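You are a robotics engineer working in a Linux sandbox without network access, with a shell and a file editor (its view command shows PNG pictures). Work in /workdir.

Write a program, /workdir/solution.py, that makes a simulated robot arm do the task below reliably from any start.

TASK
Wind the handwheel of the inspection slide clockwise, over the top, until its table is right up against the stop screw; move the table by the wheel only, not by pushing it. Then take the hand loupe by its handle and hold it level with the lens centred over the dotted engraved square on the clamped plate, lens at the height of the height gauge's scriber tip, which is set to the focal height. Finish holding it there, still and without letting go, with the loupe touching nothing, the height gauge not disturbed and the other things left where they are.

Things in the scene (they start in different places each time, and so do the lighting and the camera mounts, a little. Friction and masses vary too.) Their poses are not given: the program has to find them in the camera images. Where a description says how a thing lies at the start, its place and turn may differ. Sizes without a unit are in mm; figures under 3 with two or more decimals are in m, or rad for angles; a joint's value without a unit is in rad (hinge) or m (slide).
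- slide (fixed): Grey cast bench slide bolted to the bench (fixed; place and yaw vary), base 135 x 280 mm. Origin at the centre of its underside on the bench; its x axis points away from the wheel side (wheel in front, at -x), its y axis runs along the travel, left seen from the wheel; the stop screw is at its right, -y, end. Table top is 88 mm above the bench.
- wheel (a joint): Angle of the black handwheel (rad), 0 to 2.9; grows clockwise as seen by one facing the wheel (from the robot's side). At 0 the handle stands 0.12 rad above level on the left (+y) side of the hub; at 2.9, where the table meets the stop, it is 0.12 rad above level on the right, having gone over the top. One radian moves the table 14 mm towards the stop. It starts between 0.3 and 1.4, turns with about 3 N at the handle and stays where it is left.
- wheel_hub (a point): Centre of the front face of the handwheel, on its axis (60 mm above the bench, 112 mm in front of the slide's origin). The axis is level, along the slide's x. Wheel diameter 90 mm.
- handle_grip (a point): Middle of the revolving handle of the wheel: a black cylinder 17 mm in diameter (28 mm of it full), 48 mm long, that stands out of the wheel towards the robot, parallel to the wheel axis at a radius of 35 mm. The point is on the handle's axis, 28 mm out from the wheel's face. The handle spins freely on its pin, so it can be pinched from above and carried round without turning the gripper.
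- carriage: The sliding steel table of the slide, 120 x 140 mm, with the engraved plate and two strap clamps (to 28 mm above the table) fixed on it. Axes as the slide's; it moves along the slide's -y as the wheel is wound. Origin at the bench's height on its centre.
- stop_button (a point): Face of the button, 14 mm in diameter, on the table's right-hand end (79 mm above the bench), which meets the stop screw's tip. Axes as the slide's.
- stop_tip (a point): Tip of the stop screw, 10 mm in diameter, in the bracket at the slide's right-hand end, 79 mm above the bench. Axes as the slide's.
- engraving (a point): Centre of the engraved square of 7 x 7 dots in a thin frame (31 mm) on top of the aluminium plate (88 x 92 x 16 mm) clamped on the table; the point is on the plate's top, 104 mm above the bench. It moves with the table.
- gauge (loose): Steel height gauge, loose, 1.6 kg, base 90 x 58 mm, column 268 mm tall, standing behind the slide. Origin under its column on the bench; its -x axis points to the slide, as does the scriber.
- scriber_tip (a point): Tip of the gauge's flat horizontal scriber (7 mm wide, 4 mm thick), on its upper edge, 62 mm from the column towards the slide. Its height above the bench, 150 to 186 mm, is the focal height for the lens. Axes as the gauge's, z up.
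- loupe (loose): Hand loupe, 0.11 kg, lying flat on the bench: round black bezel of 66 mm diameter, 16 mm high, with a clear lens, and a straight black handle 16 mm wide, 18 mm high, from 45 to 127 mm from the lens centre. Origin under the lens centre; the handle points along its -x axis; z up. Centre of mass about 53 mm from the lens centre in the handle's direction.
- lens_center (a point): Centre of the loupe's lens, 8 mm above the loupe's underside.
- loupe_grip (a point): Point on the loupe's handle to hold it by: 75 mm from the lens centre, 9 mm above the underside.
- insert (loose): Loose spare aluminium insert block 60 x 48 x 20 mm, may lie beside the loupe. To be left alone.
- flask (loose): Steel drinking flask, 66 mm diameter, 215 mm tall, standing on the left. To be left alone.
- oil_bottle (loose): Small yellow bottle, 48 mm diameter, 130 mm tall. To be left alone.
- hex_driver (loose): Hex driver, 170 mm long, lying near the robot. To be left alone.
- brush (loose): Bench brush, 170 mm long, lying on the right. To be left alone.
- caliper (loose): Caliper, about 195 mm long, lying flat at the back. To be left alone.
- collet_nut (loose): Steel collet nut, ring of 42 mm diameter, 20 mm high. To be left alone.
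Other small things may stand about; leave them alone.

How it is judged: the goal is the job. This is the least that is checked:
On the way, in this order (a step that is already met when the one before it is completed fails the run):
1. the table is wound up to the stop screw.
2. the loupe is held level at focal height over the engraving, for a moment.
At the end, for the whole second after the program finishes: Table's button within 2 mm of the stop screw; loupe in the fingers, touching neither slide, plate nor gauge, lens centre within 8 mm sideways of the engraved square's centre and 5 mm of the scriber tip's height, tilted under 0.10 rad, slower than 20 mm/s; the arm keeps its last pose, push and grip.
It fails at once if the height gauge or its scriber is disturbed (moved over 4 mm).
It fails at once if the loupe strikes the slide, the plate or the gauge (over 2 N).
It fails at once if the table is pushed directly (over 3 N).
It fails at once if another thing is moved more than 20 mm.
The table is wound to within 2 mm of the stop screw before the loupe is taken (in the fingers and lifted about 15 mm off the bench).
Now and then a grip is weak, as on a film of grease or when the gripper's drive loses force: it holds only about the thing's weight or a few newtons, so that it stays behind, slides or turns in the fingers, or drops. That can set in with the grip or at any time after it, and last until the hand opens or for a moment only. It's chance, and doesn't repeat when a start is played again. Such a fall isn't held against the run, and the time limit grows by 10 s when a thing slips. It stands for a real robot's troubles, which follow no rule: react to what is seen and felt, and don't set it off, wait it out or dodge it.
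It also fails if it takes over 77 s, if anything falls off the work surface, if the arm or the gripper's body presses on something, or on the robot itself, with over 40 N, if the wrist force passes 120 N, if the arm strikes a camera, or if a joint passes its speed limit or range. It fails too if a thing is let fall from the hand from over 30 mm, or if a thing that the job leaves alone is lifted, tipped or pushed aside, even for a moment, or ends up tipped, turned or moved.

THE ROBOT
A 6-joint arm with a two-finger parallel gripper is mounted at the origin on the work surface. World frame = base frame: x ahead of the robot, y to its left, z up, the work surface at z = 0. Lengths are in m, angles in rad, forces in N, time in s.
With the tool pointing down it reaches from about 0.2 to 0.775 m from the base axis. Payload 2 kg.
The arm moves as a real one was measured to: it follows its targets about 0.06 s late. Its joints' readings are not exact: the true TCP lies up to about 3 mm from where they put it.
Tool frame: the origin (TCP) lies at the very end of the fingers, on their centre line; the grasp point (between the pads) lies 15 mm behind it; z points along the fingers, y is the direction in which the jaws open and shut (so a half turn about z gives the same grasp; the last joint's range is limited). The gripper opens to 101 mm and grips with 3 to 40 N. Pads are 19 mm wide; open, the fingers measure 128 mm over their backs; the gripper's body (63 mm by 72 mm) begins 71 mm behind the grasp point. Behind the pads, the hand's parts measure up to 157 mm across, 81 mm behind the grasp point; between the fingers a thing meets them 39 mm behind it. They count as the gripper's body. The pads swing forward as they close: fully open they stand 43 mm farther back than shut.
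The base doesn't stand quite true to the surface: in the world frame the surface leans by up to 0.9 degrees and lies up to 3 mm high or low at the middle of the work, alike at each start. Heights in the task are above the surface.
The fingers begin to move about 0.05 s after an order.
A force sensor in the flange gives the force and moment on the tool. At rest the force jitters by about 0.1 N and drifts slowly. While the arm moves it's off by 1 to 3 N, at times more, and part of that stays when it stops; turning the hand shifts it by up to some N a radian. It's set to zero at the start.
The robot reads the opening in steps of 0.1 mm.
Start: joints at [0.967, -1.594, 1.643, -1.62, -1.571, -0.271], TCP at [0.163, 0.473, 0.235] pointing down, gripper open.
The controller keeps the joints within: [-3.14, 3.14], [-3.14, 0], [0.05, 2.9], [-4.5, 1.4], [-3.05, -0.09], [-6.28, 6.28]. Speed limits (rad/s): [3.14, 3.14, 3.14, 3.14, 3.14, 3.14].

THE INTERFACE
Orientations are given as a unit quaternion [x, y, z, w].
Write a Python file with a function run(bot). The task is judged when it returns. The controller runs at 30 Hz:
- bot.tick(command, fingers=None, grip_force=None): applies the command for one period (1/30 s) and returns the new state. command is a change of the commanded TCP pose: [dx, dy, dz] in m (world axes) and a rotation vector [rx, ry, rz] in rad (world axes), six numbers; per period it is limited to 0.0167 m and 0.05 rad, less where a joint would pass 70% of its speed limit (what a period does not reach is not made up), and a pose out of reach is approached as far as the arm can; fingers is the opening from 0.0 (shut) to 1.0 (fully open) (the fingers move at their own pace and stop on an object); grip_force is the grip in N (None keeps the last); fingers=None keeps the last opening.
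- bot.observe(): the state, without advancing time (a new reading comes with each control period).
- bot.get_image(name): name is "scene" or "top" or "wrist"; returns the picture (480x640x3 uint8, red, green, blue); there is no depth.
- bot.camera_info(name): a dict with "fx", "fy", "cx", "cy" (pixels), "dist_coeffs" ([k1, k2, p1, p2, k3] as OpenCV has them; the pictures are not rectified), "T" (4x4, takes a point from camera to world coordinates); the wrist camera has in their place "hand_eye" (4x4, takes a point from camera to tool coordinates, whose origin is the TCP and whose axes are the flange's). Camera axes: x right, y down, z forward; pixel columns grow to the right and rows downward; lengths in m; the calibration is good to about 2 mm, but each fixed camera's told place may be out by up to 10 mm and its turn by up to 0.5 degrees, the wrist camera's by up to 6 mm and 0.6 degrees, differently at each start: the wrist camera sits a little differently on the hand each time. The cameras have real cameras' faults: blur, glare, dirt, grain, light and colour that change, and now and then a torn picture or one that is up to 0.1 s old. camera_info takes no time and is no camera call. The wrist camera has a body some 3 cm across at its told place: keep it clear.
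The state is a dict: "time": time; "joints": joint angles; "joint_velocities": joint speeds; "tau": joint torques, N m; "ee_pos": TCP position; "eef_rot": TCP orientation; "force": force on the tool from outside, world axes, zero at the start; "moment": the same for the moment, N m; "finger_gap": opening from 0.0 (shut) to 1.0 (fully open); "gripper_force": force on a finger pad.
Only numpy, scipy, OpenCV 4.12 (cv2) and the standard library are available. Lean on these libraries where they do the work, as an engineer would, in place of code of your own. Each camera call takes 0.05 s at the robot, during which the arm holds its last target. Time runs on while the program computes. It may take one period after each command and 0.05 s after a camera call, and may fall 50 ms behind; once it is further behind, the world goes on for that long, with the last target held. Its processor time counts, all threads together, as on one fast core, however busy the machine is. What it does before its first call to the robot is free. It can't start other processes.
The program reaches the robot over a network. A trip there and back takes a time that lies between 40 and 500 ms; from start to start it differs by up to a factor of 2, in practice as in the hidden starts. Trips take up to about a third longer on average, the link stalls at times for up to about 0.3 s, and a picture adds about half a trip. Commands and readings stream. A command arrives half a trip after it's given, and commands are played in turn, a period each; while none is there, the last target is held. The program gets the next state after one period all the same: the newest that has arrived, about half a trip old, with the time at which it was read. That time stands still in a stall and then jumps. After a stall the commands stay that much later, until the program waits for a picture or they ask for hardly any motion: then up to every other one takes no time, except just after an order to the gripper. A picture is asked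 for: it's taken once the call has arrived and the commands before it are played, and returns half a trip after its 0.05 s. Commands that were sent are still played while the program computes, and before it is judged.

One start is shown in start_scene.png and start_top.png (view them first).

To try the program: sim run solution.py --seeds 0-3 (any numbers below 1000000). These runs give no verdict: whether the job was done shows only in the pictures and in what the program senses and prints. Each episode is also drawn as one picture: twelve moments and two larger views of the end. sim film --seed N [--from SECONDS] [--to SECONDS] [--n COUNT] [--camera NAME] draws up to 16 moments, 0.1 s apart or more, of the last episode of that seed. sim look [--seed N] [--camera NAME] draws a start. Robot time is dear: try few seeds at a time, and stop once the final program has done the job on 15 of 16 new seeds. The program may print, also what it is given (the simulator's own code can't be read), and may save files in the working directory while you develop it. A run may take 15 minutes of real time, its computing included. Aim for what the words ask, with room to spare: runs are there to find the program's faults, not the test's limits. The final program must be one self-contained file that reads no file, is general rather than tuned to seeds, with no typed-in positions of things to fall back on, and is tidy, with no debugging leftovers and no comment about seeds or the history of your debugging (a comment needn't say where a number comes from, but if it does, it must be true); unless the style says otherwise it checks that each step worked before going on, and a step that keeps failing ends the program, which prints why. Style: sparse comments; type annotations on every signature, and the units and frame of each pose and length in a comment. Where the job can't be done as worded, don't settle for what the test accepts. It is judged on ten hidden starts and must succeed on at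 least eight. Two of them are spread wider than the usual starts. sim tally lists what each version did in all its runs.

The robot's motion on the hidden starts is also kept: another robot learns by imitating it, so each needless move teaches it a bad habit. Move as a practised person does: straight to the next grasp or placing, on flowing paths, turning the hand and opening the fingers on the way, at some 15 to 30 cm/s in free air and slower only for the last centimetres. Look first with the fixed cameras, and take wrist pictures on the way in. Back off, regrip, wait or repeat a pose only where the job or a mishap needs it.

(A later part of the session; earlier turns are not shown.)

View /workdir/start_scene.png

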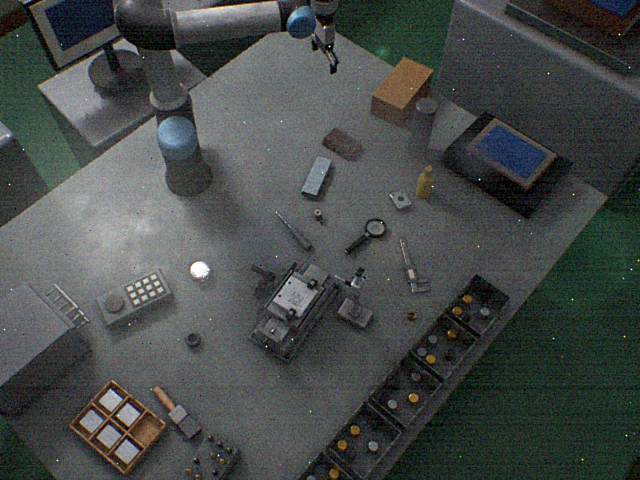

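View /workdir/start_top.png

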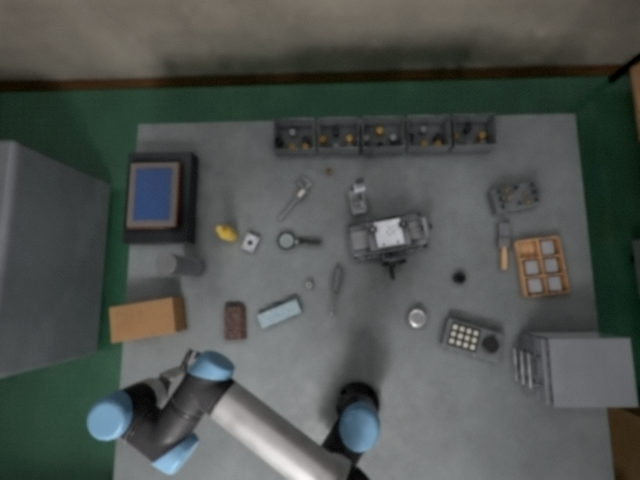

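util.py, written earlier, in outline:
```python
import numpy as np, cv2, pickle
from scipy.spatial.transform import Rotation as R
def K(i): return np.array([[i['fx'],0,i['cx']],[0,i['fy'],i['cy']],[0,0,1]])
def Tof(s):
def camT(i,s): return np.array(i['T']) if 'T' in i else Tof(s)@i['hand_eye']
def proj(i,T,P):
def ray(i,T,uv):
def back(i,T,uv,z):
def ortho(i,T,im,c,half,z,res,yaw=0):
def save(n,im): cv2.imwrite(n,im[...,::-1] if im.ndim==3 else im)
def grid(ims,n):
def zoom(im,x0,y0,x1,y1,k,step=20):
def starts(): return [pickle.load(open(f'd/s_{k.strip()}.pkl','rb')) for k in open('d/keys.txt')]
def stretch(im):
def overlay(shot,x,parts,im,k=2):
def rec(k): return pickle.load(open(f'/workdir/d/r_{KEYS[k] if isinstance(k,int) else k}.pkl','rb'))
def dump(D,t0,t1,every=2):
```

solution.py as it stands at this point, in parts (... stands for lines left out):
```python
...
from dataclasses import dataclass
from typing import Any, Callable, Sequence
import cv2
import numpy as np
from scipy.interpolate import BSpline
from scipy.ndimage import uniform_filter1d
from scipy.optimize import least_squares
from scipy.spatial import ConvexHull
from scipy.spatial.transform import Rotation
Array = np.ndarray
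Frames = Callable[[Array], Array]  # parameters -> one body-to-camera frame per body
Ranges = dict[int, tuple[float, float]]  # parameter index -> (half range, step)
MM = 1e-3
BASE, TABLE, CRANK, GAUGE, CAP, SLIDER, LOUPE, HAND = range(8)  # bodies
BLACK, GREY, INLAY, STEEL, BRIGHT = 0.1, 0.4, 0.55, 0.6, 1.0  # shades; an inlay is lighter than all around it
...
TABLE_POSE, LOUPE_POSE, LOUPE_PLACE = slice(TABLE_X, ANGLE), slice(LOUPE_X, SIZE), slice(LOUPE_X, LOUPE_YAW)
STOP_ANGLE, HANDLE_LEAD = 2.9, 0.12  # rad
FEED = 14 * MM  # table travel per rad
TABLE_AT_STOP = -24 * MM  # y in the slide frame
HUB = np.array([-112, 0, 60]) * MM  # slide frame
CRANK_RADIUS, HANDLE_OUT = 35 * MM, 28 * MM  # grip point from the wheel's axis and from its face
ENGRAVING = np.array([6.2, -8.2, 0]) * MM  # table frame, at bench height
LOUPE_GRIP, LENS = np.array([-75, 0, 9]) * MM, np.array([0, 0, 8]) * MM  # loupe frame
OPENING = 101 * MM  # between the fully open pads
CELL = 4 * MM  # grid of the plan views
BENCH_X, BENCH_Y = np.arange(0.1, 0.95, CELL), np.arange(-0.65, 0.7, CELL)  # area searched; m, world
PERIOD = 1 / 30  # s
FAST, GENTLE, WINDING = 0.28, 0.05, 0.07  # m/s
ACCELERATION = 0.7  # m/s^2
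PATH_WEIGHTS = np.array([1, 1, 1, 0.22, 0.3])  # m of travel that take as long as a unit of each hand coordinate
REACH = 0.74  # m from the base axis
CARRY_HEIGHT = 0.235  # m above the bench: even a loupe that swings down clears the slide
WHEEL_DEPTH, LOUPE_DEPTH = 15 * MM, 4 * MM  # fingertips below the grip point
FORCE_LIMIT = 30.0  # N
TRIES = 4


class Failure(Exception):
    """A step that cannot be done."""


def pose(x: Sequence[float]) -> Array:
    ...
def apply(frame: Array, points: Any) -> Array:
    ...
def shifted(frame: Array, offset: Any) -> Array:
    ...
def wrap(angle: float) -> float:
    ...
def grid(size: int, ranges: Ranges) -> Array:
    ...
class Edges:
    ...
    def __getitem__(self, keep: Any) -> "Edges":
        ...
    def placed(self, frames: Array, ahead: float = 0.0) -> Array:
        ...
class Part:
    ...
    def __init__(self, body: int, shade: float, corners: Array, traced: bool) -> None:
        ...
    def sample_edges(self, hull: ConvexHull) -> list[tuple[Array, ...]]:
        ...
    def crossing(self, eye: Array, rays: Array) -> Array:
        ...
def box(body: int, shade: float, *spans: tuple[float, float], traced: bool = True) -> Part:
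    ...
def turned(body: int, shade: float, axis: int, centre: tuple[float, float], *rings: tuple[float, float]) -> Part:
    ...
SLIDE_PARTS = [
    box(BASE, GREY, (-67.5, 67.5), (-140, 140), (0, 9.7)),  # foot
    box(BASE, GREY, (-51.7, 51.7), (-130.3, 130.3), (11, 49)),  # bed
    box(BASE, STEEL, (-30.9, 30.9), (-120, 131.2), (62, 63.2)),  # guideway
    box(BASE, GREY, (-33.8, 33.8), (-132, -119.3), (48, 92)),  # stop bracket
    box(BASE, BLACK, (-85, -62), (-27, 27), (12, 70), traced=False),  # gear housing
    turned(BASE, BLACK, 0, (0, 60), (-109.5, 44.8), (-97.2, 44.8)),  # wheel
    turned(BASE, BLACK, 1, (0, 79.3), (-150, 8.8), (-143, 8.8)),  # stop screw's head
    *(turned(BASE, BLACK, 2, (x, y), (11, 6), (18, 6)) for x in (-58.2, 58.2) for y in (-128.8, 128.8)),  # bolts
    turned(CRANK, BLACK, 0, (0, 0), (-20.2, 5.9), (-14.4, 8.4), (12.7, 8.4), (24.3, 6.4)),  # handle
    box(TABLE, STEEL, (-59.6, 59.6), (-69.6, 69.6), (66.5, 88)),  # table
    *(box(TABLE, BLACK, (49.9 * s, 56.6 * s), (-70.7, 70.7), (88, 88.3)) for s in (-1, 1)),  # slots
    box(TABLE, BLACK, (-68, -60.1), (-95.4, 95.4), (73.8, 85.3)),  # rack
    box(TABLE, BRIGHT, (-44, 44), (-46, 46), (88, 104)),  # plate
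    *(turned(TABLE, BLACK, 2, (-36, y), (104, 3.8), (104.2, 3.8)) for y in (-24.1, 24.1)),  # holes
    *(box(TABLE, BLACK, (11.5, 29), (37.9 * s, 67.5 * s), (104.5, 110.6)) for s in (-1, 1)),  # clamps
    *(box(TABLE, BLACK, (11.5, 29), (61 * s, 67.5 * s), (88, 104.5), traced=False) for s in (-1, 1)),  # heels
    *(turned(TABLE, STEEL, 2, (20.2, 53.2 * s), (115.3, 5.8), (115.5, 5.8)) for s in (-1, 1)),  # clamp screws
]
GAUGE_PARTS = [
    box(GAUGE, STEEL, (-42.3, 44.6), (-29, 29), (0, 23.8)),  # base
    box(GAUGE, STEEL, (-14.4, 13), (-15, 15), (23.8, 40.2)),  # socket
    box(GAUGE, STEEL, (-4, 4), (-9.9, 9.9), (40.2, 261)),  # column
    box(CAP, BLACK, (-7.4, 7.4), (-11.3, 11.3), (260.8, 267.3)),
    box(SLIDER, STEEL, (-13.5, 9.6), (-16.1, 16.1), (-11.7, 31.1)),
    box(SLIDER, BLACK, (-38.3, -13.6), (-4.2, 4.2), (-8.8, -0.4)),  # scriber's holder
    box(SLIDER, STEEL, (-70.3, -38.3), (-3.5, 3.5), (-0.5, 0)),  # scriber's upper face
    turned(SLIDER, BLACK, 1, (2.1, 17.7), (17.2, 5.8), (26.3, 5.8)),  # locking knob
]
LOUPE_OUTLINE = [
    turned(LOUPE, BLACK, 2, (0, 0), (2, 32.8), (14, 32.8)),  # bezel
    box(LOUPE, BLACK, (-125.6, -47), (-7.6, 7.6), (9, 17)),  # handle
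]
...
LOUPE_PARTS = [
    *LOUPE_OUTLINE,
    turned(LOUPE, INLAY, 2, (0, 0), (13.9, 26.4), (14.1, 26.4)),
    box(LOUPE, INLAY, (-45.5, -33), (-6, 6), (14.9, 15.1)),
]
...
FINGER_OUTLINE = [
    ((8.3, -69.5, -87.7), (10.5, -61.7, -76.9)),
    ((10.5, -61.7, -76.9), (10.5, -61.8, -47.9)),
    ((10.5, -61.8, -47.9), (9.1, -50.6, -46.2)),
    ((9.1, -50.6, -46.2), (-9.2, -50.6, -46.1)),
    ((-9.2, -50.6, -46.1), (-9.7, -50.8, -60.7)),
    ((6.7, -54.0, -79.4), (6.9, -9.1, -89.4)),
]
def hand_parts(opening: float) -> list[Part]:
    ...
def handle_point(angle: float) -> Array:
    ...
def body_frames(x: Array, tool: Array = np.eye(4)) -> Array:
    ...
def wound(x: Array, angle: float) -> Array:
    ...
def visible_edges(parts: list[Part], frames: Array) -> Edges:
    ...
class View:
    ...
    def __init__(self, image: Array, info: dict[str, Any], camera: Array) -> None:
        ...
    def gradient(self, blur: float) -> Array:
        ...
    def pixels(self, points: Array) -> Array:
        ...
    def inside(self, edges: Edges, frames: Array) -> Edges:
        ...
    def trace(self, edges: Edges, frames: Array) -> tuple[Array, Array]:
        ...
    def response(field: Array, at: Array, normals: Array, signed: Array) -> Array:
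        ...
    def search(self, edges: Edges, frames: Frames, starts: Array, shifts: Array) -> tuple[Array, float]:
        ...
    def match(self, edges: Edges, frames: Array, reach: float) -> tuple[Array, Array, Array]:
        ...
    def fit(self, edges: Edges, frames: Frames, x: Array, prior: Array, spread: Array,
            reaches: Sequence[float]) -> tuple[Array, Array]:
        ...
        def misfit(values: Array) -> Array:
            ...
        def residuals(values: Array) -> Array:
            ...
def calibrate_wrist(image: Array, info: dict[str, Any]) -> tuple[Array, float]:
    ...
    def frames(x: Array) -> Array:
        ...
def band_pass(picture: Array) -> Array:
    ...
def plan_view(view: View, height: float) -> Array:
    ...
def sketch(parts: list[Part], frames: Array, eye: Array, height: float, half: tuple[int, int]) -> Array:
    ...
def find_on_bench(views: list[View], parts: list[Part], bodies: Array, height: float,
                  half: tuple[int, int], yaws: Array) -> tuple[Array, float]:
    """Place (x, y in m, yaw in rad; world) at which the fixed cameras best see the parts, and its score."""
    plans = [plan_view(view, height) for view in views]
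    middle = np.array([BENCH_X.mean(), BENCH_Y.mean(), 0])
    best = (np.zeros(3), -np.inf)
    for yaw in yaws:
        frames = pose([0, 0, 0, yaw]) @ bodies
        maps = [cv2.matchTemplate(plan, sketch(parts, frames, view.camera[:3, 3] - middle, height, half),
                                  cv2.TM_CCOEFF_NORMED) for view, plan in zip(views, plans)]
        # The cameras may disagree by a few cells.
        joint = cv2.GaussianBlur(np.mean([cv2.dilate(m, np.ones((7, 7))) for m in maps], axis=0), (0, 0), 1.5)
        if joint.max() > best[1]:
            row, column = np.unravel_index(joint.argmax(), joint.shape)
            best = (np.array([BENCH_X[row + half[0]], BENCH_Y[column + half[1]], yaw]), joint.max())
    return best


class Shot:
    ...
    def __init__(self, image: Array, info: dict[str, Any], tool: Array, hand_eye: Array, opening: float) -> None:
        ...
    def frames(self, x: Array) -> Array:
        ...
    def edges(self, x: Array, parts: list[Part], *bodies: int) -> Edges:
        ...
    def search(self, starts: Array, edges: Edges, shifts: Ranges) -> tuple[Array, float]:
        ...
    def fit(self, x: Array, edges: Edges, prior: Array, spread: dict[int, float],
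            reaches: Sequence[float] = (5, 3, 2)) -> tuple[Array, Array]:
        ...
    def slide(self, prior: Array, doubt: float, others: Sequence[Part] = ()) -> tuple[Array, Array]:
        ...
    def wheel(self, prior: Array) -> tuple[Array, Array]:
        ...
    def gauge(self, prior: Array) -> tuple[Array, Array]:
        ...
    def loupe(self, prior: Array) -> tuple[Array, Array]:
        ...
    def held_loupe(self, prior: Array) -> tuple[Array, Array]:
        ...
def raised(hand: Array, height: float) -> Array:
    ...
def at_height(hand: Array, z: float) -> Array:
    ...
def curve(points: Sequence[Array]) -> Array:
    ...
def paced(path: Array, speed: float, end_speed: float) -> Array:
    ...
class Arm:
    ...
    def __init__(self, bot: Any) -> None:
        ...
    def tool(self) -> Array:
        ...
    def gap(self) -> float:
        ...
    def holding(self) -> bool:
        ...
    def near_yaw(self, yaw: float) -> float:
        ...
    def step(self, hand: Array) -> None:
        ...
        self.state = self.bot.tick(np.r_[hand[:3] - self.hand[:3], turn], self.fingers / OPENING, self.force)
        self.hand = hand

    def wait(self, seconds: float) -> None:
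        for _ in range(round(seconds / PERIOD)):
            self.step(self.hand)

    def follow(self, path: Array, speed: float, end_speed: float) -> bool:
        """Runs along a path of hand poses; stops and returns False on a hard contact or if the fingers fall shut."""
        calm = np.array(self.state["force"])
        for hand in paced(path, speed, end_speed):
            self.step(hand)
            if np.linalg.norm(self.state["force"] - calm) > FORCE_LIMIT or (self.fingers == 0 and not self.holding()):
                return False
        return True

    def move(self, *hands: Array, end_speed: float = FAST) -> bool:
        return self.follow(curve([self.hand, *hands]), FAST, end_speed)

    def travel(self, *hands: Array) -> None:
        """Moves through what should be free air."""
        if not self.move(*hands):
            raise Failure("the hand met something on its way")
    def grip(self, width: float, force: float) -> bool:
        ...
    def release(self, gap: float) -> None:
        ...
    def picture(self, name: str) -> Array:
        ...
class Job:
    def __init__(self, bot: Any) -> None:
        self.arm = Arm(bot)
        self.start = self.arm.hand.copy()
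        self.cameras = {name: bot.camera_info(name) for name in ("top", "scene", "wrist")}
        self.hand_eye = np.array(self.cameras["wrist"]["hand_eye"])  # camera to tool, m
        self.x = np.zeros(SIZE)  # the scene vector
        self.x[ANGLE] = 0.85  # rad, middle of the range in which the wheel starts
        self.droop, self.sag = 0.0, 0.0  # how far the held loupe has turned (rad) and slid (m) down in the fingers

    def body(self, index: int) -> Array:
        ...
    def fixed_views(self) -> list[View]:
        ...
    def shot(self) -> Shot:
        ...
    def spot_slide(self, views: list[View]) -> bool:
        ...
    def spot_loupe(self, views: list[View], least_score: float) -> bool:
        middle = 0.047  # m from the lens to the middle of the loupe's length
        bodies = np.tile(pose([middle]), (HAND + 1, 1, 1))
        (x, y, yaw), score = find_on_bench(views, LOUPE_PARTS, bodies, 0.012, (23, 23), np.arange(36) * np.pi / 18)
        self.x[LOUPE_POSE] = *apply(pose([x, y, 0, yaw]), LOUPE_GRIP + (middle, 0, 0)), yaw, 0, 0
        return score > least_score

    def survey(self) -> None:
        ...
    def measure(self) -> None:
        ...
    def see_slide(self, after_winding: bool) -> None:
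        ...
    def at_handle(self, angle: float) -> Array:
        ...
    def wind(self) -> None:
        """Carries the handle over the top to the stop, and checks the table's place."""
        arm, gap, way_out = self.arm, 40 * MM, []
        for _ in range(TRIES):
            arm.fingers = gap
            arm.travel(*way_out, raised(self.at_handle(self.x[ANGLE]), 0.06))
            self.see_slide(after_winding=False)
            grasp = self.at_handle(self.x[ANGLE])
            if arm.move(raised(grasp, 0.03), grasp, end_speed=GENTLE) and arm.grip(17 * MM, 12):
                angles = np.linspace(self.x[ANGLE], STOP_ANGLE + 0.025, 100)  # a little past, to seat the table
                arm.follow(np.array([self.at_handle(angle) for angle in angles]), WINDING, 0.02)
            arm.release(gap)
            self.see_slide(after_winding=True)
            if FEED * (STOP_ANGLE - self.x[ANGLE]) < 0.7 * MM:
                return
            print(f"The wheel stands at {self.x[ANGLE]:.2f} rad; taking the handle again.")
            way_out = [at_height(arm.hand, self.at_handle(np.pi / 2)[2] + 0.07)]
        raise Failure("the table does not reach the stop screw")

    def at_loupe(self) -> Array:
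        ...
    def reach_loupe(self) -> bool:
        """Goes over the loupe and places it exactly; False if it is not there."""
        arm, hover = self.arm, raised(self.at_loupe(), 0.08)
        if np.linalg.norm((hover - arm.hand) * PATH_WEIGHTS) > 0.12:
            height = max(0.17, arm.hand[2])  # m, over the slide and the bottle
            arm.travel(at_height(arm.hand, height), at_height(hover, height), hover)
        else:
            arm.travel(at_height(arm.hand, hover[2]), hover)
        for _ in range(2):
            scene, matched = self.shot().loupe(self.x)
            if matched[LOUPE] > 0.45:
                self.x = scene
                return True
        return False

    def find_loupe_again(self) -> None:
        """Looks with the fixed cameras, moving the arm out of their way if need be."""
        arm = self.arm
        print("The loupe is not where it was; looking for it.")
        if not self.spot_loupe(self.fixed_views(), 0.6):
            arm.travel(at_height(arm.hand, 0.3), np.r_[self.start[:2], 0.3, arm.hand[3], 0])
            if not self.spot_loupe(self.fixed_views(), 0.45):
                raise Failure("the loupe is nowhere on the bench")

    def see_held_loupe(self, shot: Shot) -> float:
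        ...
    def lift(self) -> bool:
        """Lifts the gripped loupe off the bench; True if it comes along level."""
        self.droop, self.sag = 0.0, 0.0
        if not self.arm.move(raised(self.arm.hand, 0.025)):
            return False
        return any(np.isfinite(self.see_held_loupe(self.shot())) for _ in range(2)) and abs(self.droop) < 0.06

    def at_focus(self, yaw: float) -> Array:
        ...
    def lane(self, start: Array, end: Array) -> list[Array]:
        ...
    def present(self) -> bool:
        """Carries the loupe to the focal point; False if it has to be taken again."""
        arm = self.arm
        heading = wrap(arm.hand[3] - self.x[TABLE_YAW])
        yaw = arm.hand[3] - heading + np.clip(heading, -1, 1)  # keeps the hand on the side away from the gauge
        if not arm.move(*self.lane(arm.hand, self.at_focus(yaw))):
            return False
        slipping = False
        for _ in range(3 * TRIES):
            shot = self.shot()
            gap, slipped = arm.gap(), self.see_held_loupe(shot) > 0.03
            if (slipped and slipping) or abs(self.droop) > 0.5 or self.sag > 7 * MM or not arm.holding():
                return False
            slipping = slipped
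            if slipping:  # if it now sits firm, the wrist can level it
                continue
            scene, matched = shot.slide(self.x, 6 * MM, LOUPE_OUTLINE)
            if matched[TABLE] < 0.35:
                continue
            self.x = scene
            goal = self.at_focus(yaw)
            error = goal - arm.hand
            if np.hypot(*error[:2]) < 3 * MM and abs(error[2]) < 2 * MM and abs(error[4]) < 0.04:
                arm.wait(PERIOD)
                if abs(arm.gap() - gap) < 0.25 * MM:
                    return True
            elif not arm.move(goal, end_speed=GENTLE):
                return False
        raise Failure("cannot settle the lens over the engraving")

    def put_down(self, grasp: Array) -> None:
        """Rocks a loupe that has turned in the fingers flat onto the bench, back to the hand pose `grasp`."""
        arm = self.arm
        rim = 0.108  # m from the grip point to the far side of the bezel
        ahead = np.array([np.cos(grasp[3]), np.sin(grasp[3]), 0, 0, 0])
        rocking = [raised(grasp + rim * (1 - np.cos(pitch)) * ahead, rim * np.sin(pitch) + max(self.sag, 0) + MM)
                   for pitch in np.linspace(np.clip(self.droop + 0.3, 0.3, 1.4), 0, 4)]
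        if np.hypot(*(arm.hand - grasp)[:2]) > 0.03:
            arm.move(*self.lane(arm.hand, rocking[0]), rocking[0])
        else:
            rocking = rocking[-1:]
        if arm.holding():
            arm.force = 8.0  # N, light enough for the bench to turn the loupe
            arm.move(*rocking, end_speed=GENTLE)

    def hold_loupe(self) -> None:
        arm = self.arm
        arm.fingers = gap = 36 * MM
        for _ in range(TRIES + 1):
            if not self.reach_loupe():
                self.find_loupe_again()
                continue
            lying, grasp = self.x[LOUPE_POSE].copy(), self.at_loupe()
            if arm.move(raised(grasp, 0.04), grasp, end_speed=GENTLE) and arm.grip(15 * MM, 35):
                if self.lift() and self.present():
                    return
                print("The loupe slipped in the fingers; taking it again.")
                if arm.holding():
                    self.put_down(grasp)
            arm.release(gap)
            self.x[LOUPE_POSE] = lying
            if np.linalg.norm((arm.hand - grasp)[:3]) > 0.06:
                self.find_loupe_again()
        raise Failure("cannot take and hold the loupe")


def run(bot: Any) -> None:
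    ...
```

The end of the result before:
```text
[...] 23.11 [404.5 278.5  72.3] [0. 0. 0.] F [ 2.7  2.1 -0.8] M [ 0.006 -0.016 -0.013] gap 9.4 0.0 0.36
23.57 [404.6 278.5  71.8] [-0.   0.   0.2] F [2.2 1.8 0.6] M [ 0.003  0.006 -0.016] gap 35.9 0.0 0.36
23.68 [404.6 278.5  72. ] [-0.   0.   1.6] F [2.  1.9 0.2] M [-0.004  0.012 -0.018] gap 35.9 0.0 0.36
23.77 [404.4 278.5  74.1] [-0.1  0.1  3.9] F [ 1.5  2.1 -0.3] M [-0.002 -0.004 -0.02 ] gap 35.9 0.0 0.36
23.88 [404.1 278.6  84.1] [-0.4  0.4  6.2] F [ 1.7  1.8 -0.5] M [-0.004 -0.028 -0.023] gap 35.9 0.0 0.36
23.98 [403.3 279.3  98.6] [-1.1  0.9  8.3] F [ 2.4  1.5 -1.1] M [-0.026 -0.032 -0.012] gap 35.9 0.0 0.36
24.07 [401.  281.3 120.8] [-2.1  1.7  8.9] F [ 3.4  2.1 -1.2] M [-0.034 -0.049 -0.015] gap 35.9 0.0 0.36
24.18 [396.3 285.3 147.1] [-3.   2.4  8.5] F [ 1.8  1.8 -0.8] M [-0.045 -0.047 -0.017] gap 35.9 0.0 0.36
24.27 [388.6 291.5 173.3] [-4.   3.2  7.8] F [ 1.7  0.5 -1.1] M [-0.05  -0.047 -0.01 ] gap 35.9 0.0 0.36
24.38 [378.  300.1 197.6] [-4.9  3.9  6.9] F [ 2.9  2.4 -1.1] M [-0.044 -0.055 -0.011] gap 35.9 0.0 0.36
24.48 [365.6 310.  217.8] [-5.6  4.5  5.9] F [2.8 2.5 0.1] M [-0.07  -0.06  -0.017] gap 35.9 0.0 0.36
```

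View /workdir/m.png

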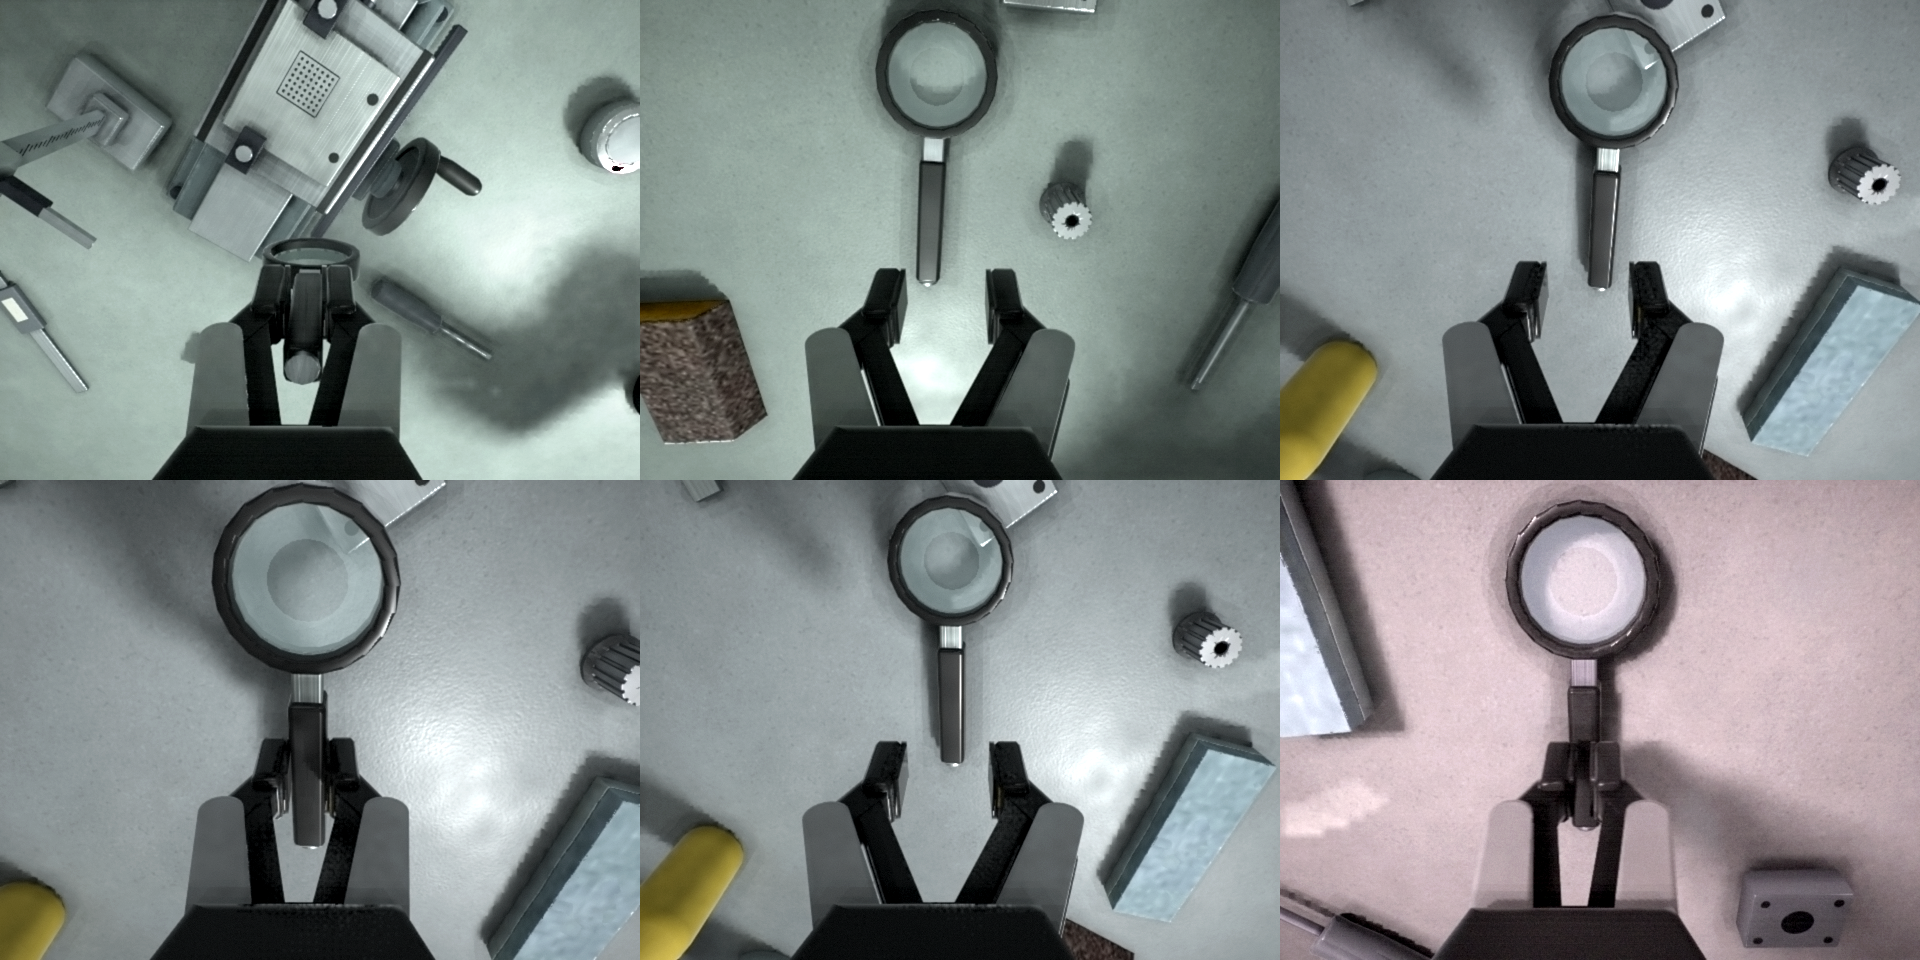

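```bash
cd /workdir; python3 - <<'E'
t=open('solution.py').read()
def rep(a,b):
    global t
    assert t.count(a)==1,a
    t=t.replace(a,b)
a=t.index("    def follow(");b=t.index("    def move(")
t=t[:a]+'''    def follow(self, path: Array, speed: float, end_speed: float) -> bool:
        """Runs along a path of hand poses; stops and returns False on a hard contact or when the grip gives way."""
        hands, calm, slack = paced(path, speed, end_speed), np.array(self.state["force"]), 0
        for index, hand in enumerate(hands):
            self.step(hand)
            if np.linalg.norm(self.state["force"] - calm) > FORCE_LIMIT:
                return False
            slack = slack + 1 if self.fingers == 0 and self.state["gripper_force"] < 0.2 * self.force else 0
            if self.fingers == 0 and not self.holding() or slack * PERIOD > 0.15 and self.trust_grip:
                self.brake(hands[index:])
                return False
        return True

    def brake(self, hands: Array) -> None:
        """Slows to a stop along the hand poses that were still to come."""
        for progress in np.cumsum(np.linspace(0.9, 0.1, 9)):
            self.step(np.array([np.interp(progress, np.arange(len(hands)), column) for column in hands.T]))

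'''+t[b:]
rep('''            slack = slack + 1 if self.fingers == 0 and self.state["gripper_force"] < 0.2 * self.force else 0
            if self.fingers == 0 and not self.holding() or slack * PERIOD > 0.15 and self.trust_grip:
''','''            slack = slack + PERIOD if self.state["gripper_force"] < least_grip else 0
            if slack > 0.15 or (self.fingers == 0 and not self.holding()):
''')
rep("def follow(self, path: Array, speed: float, end_speed: float) -> bool:","def follow(self, path: Array, speed: float, end_speed: float, least_grip: float = -np.inf) -> bool:")
rep('''"""Runs along a path of hand poses; stops and returns False on a hard contact or when the grip gives way."""''','''"""Runs along a path of hand poses; False if stopped by a hard contact, or by a grip lost or too weak (N)."""''')
rep('''np.array(self.state["force"]), 0\n''','''np.array(self.state["force"]), 0.0\n''')
rep('''    def move(self, *hands: Array, end_speed: float = FAST) -> bool:
        return self.follow(curve([self.hand, *hands]), FAST, end_speed)''','''    def move(self, *hands: Array, end_speed: float = FAST, least_grip: float = -np.inf) -> bool:
        return self.follow(curve([self.hand, *hands]), FAST, end_speed, least_grip)''')
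rep("self.at_focus(yaw))):","self.at_focus(yaw)), least_grip=WEAK_GRIP):")
rep("arm.move(goal, end_speed=GENTLE):","arm.move(goal, end_speed=GENTLE, least_grip=WEAK_GRIP):")
rep("FORCE_LIMIT = 30.0  # N\n","WHEEL_FORCE, LOUPE_FORCE, WEAK_GRIP = 12.0, 35.0, 8.0  # N on a pad\nFORCE_LIMIT = 30.0  # N on the wrist\n")
rep("arm.grip(17 * MM, 12)","arm.grip(17 * MM, WHEEL_FORCE)");rep("arm.grip(15 * MM, 35)","arm.grip(15 * MM, LOUPE_FORCE)")
rep("True if it comes along level.","True if it comes along without drooping.")
rep("and abs(self.droop) < 0.06","and self.droop < 0.06")
a=t.index("    def put_down(");b=t.index("    def hold_loupe(")
t=t[:a]+'''    def put_down(self, grasp: Array) -> None:
        """Rocks a loupe that has turned in the fingers flat onto the bench, back to the hand pose `grasp`."""
        arm, rocking = self.arm, []
        if np.linalg.norm((arm.hand - grasp)[:3]) > 0.04:
            above = raised(grasp, 0.145)
            if not arm.move(*self.lane(arm.hand, above), above):
                return
            seen = np.isfinite(self.see_held_loupe(self.shot()))  # a hanging loupe is edge-on to the camera
            steepest = np.clip(self.droop + 0.3, 0.3, 1.5) if seen else 1.5
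            rim = 0.108  # m from the grip point to the far side of the bezel
            ahead = np.array([np.cos(grasp[3]), np.sin(grasp[3]), 0, 0, 0])
            rocking = [raised(grasp + rim * (1 - np.cos(pitch)) * ahead, (rim + 0.01) * np.sin(pitch))
                       for pitch in np.linspace(steepest, 0, 8)[:-1]]
        arm.force = WEAK_GRIP  # light enough for the bench to turn the loupe
        arm.follow(curve([arm.hand, *rocking, raised(grasp, max(self.sag, 0) + MM)]), 0.12, 0.03)

'''+t[b:]
rep('''                  half: tuple[int, int], yaws: Array) -> tuple[Array, float]:
    """Place (x, y in m, yaw in rad; world) at which the fixed cameras best see the parts, and its score."""''','''                  half: tuple[int, int], yaws: Array, ruled_out: Sequence[Array] = ()) -> tuple[Array, float]:
    """Place (x, y in m, yaw in rad; world) at which the fixed cameras best see the parts, and its score."""''')
rep('''        if joint.max() > best[1]:
            row, column = np.unravel_index(joint.argmax(), joint.shape)
            best = (np.array([BENCH_X[row + half[0]], BENCH_Y[column + half[1]], yaw]), joint.max())
''','''        for x, y, _ in ruled_out:
            joint[np.ix_(np.abs(xs - x) < 0.03, np.abs(ys - y) < 0.03)] = -1
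        if joint.max() > best[1]:
            row, column = np.unravel_index(joint.argmax(), joint.shape)
            best = (np.array([xs[row], ys[column], yaw]), joint.max())
''')
rep("    best = (np.zeros(3), -np.inf)\n","    xs, ys = BENCH_X[half[0]:-half[0]], BENCH_Y[half[1]:-half[1]]\n    best = (np.zeros(3), -np.inf)\n")
rep('''        (x, y, yaw), score = find_on_bench(views, LOUPE_PARTS, bodies, 0.012, (23, 23), np.arange(36) * np.pi / 18)
        self.x[LOUPE_POSE] = *apply(pose([x, y, 0, yaw]), LOUPE_GRIP + (middle, 0, 0)), yaw, 0, 0
        return score > least_score
''','''        place, score = find_on_bench(views, LOUPE_PARTS, bodies, 0.012, (23, 23), np.arange(36) * np.pi / 18,
                                     self.unconfirmed)
        if score < least_score:
            return False
        self.unconfirmed.append(place)
        x, y, yaw = place
        self.x[LOUPE_POSE] = *apply(pose([x, y, 0, yaw]), LOUPE_GRIP + (middle, 0, 0)), yaw, 0, 0
        return True
''')
rep('''            if matched[LOUPE] > 0.45:
                self.x = scene
''','''            if matched[LOUPE] > 0.45:
                self.x, self.unconfirmed = scene, []
''')
rep("        self.droop, self.sag = 0.0, 0.0  # how","        self.unconfirmed: list[Array] = []  # places (m, rad; world) where only the fixed cameras saw the loupe\n        self.droop, self.sag = 0.0, 0.0  # how")
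rep("self.spot_loupe(self.fixed_views(), 0.6)","self.spot_loupe(self.fixed_views(), 0.62)");rep("self.spot_loupe(self.fixed_views(), 0.45)","self.spot_loupe(self.fixed_views(), 0.5)")
open('solution.py','w').write(t)
E
cat > t4.py <<'E'
from util import *
import solution as S,sys
out=[]
for k in sys.argv[1:]:
    D=rec(int(k) if len(k)<4 else k);n,i,x0,r=[e for e in D['ev'] if e[0]=='gauge'][-1]
    _,im,s=D['im'][i];sh=S.Shot(im,D['info']['wrist'],Tof(s),D['he'],s['finger_gap'])
    out.append(overlay(sh,r[0],S.SLIDE_PARTS+S.GAUGE_PARTS,im,3)[150:900,980:1630]);cv2.putText(out[-1],f'{k} {r[0][10]*1e3:.1f} {r[1][3:6].round(2)}',(10,30),0,.8,(255,255,0),2)
save('m.png',grid(out,3))
E
python3 t4.py 11 7 4 6 10 13
```

View /workdir/m.png

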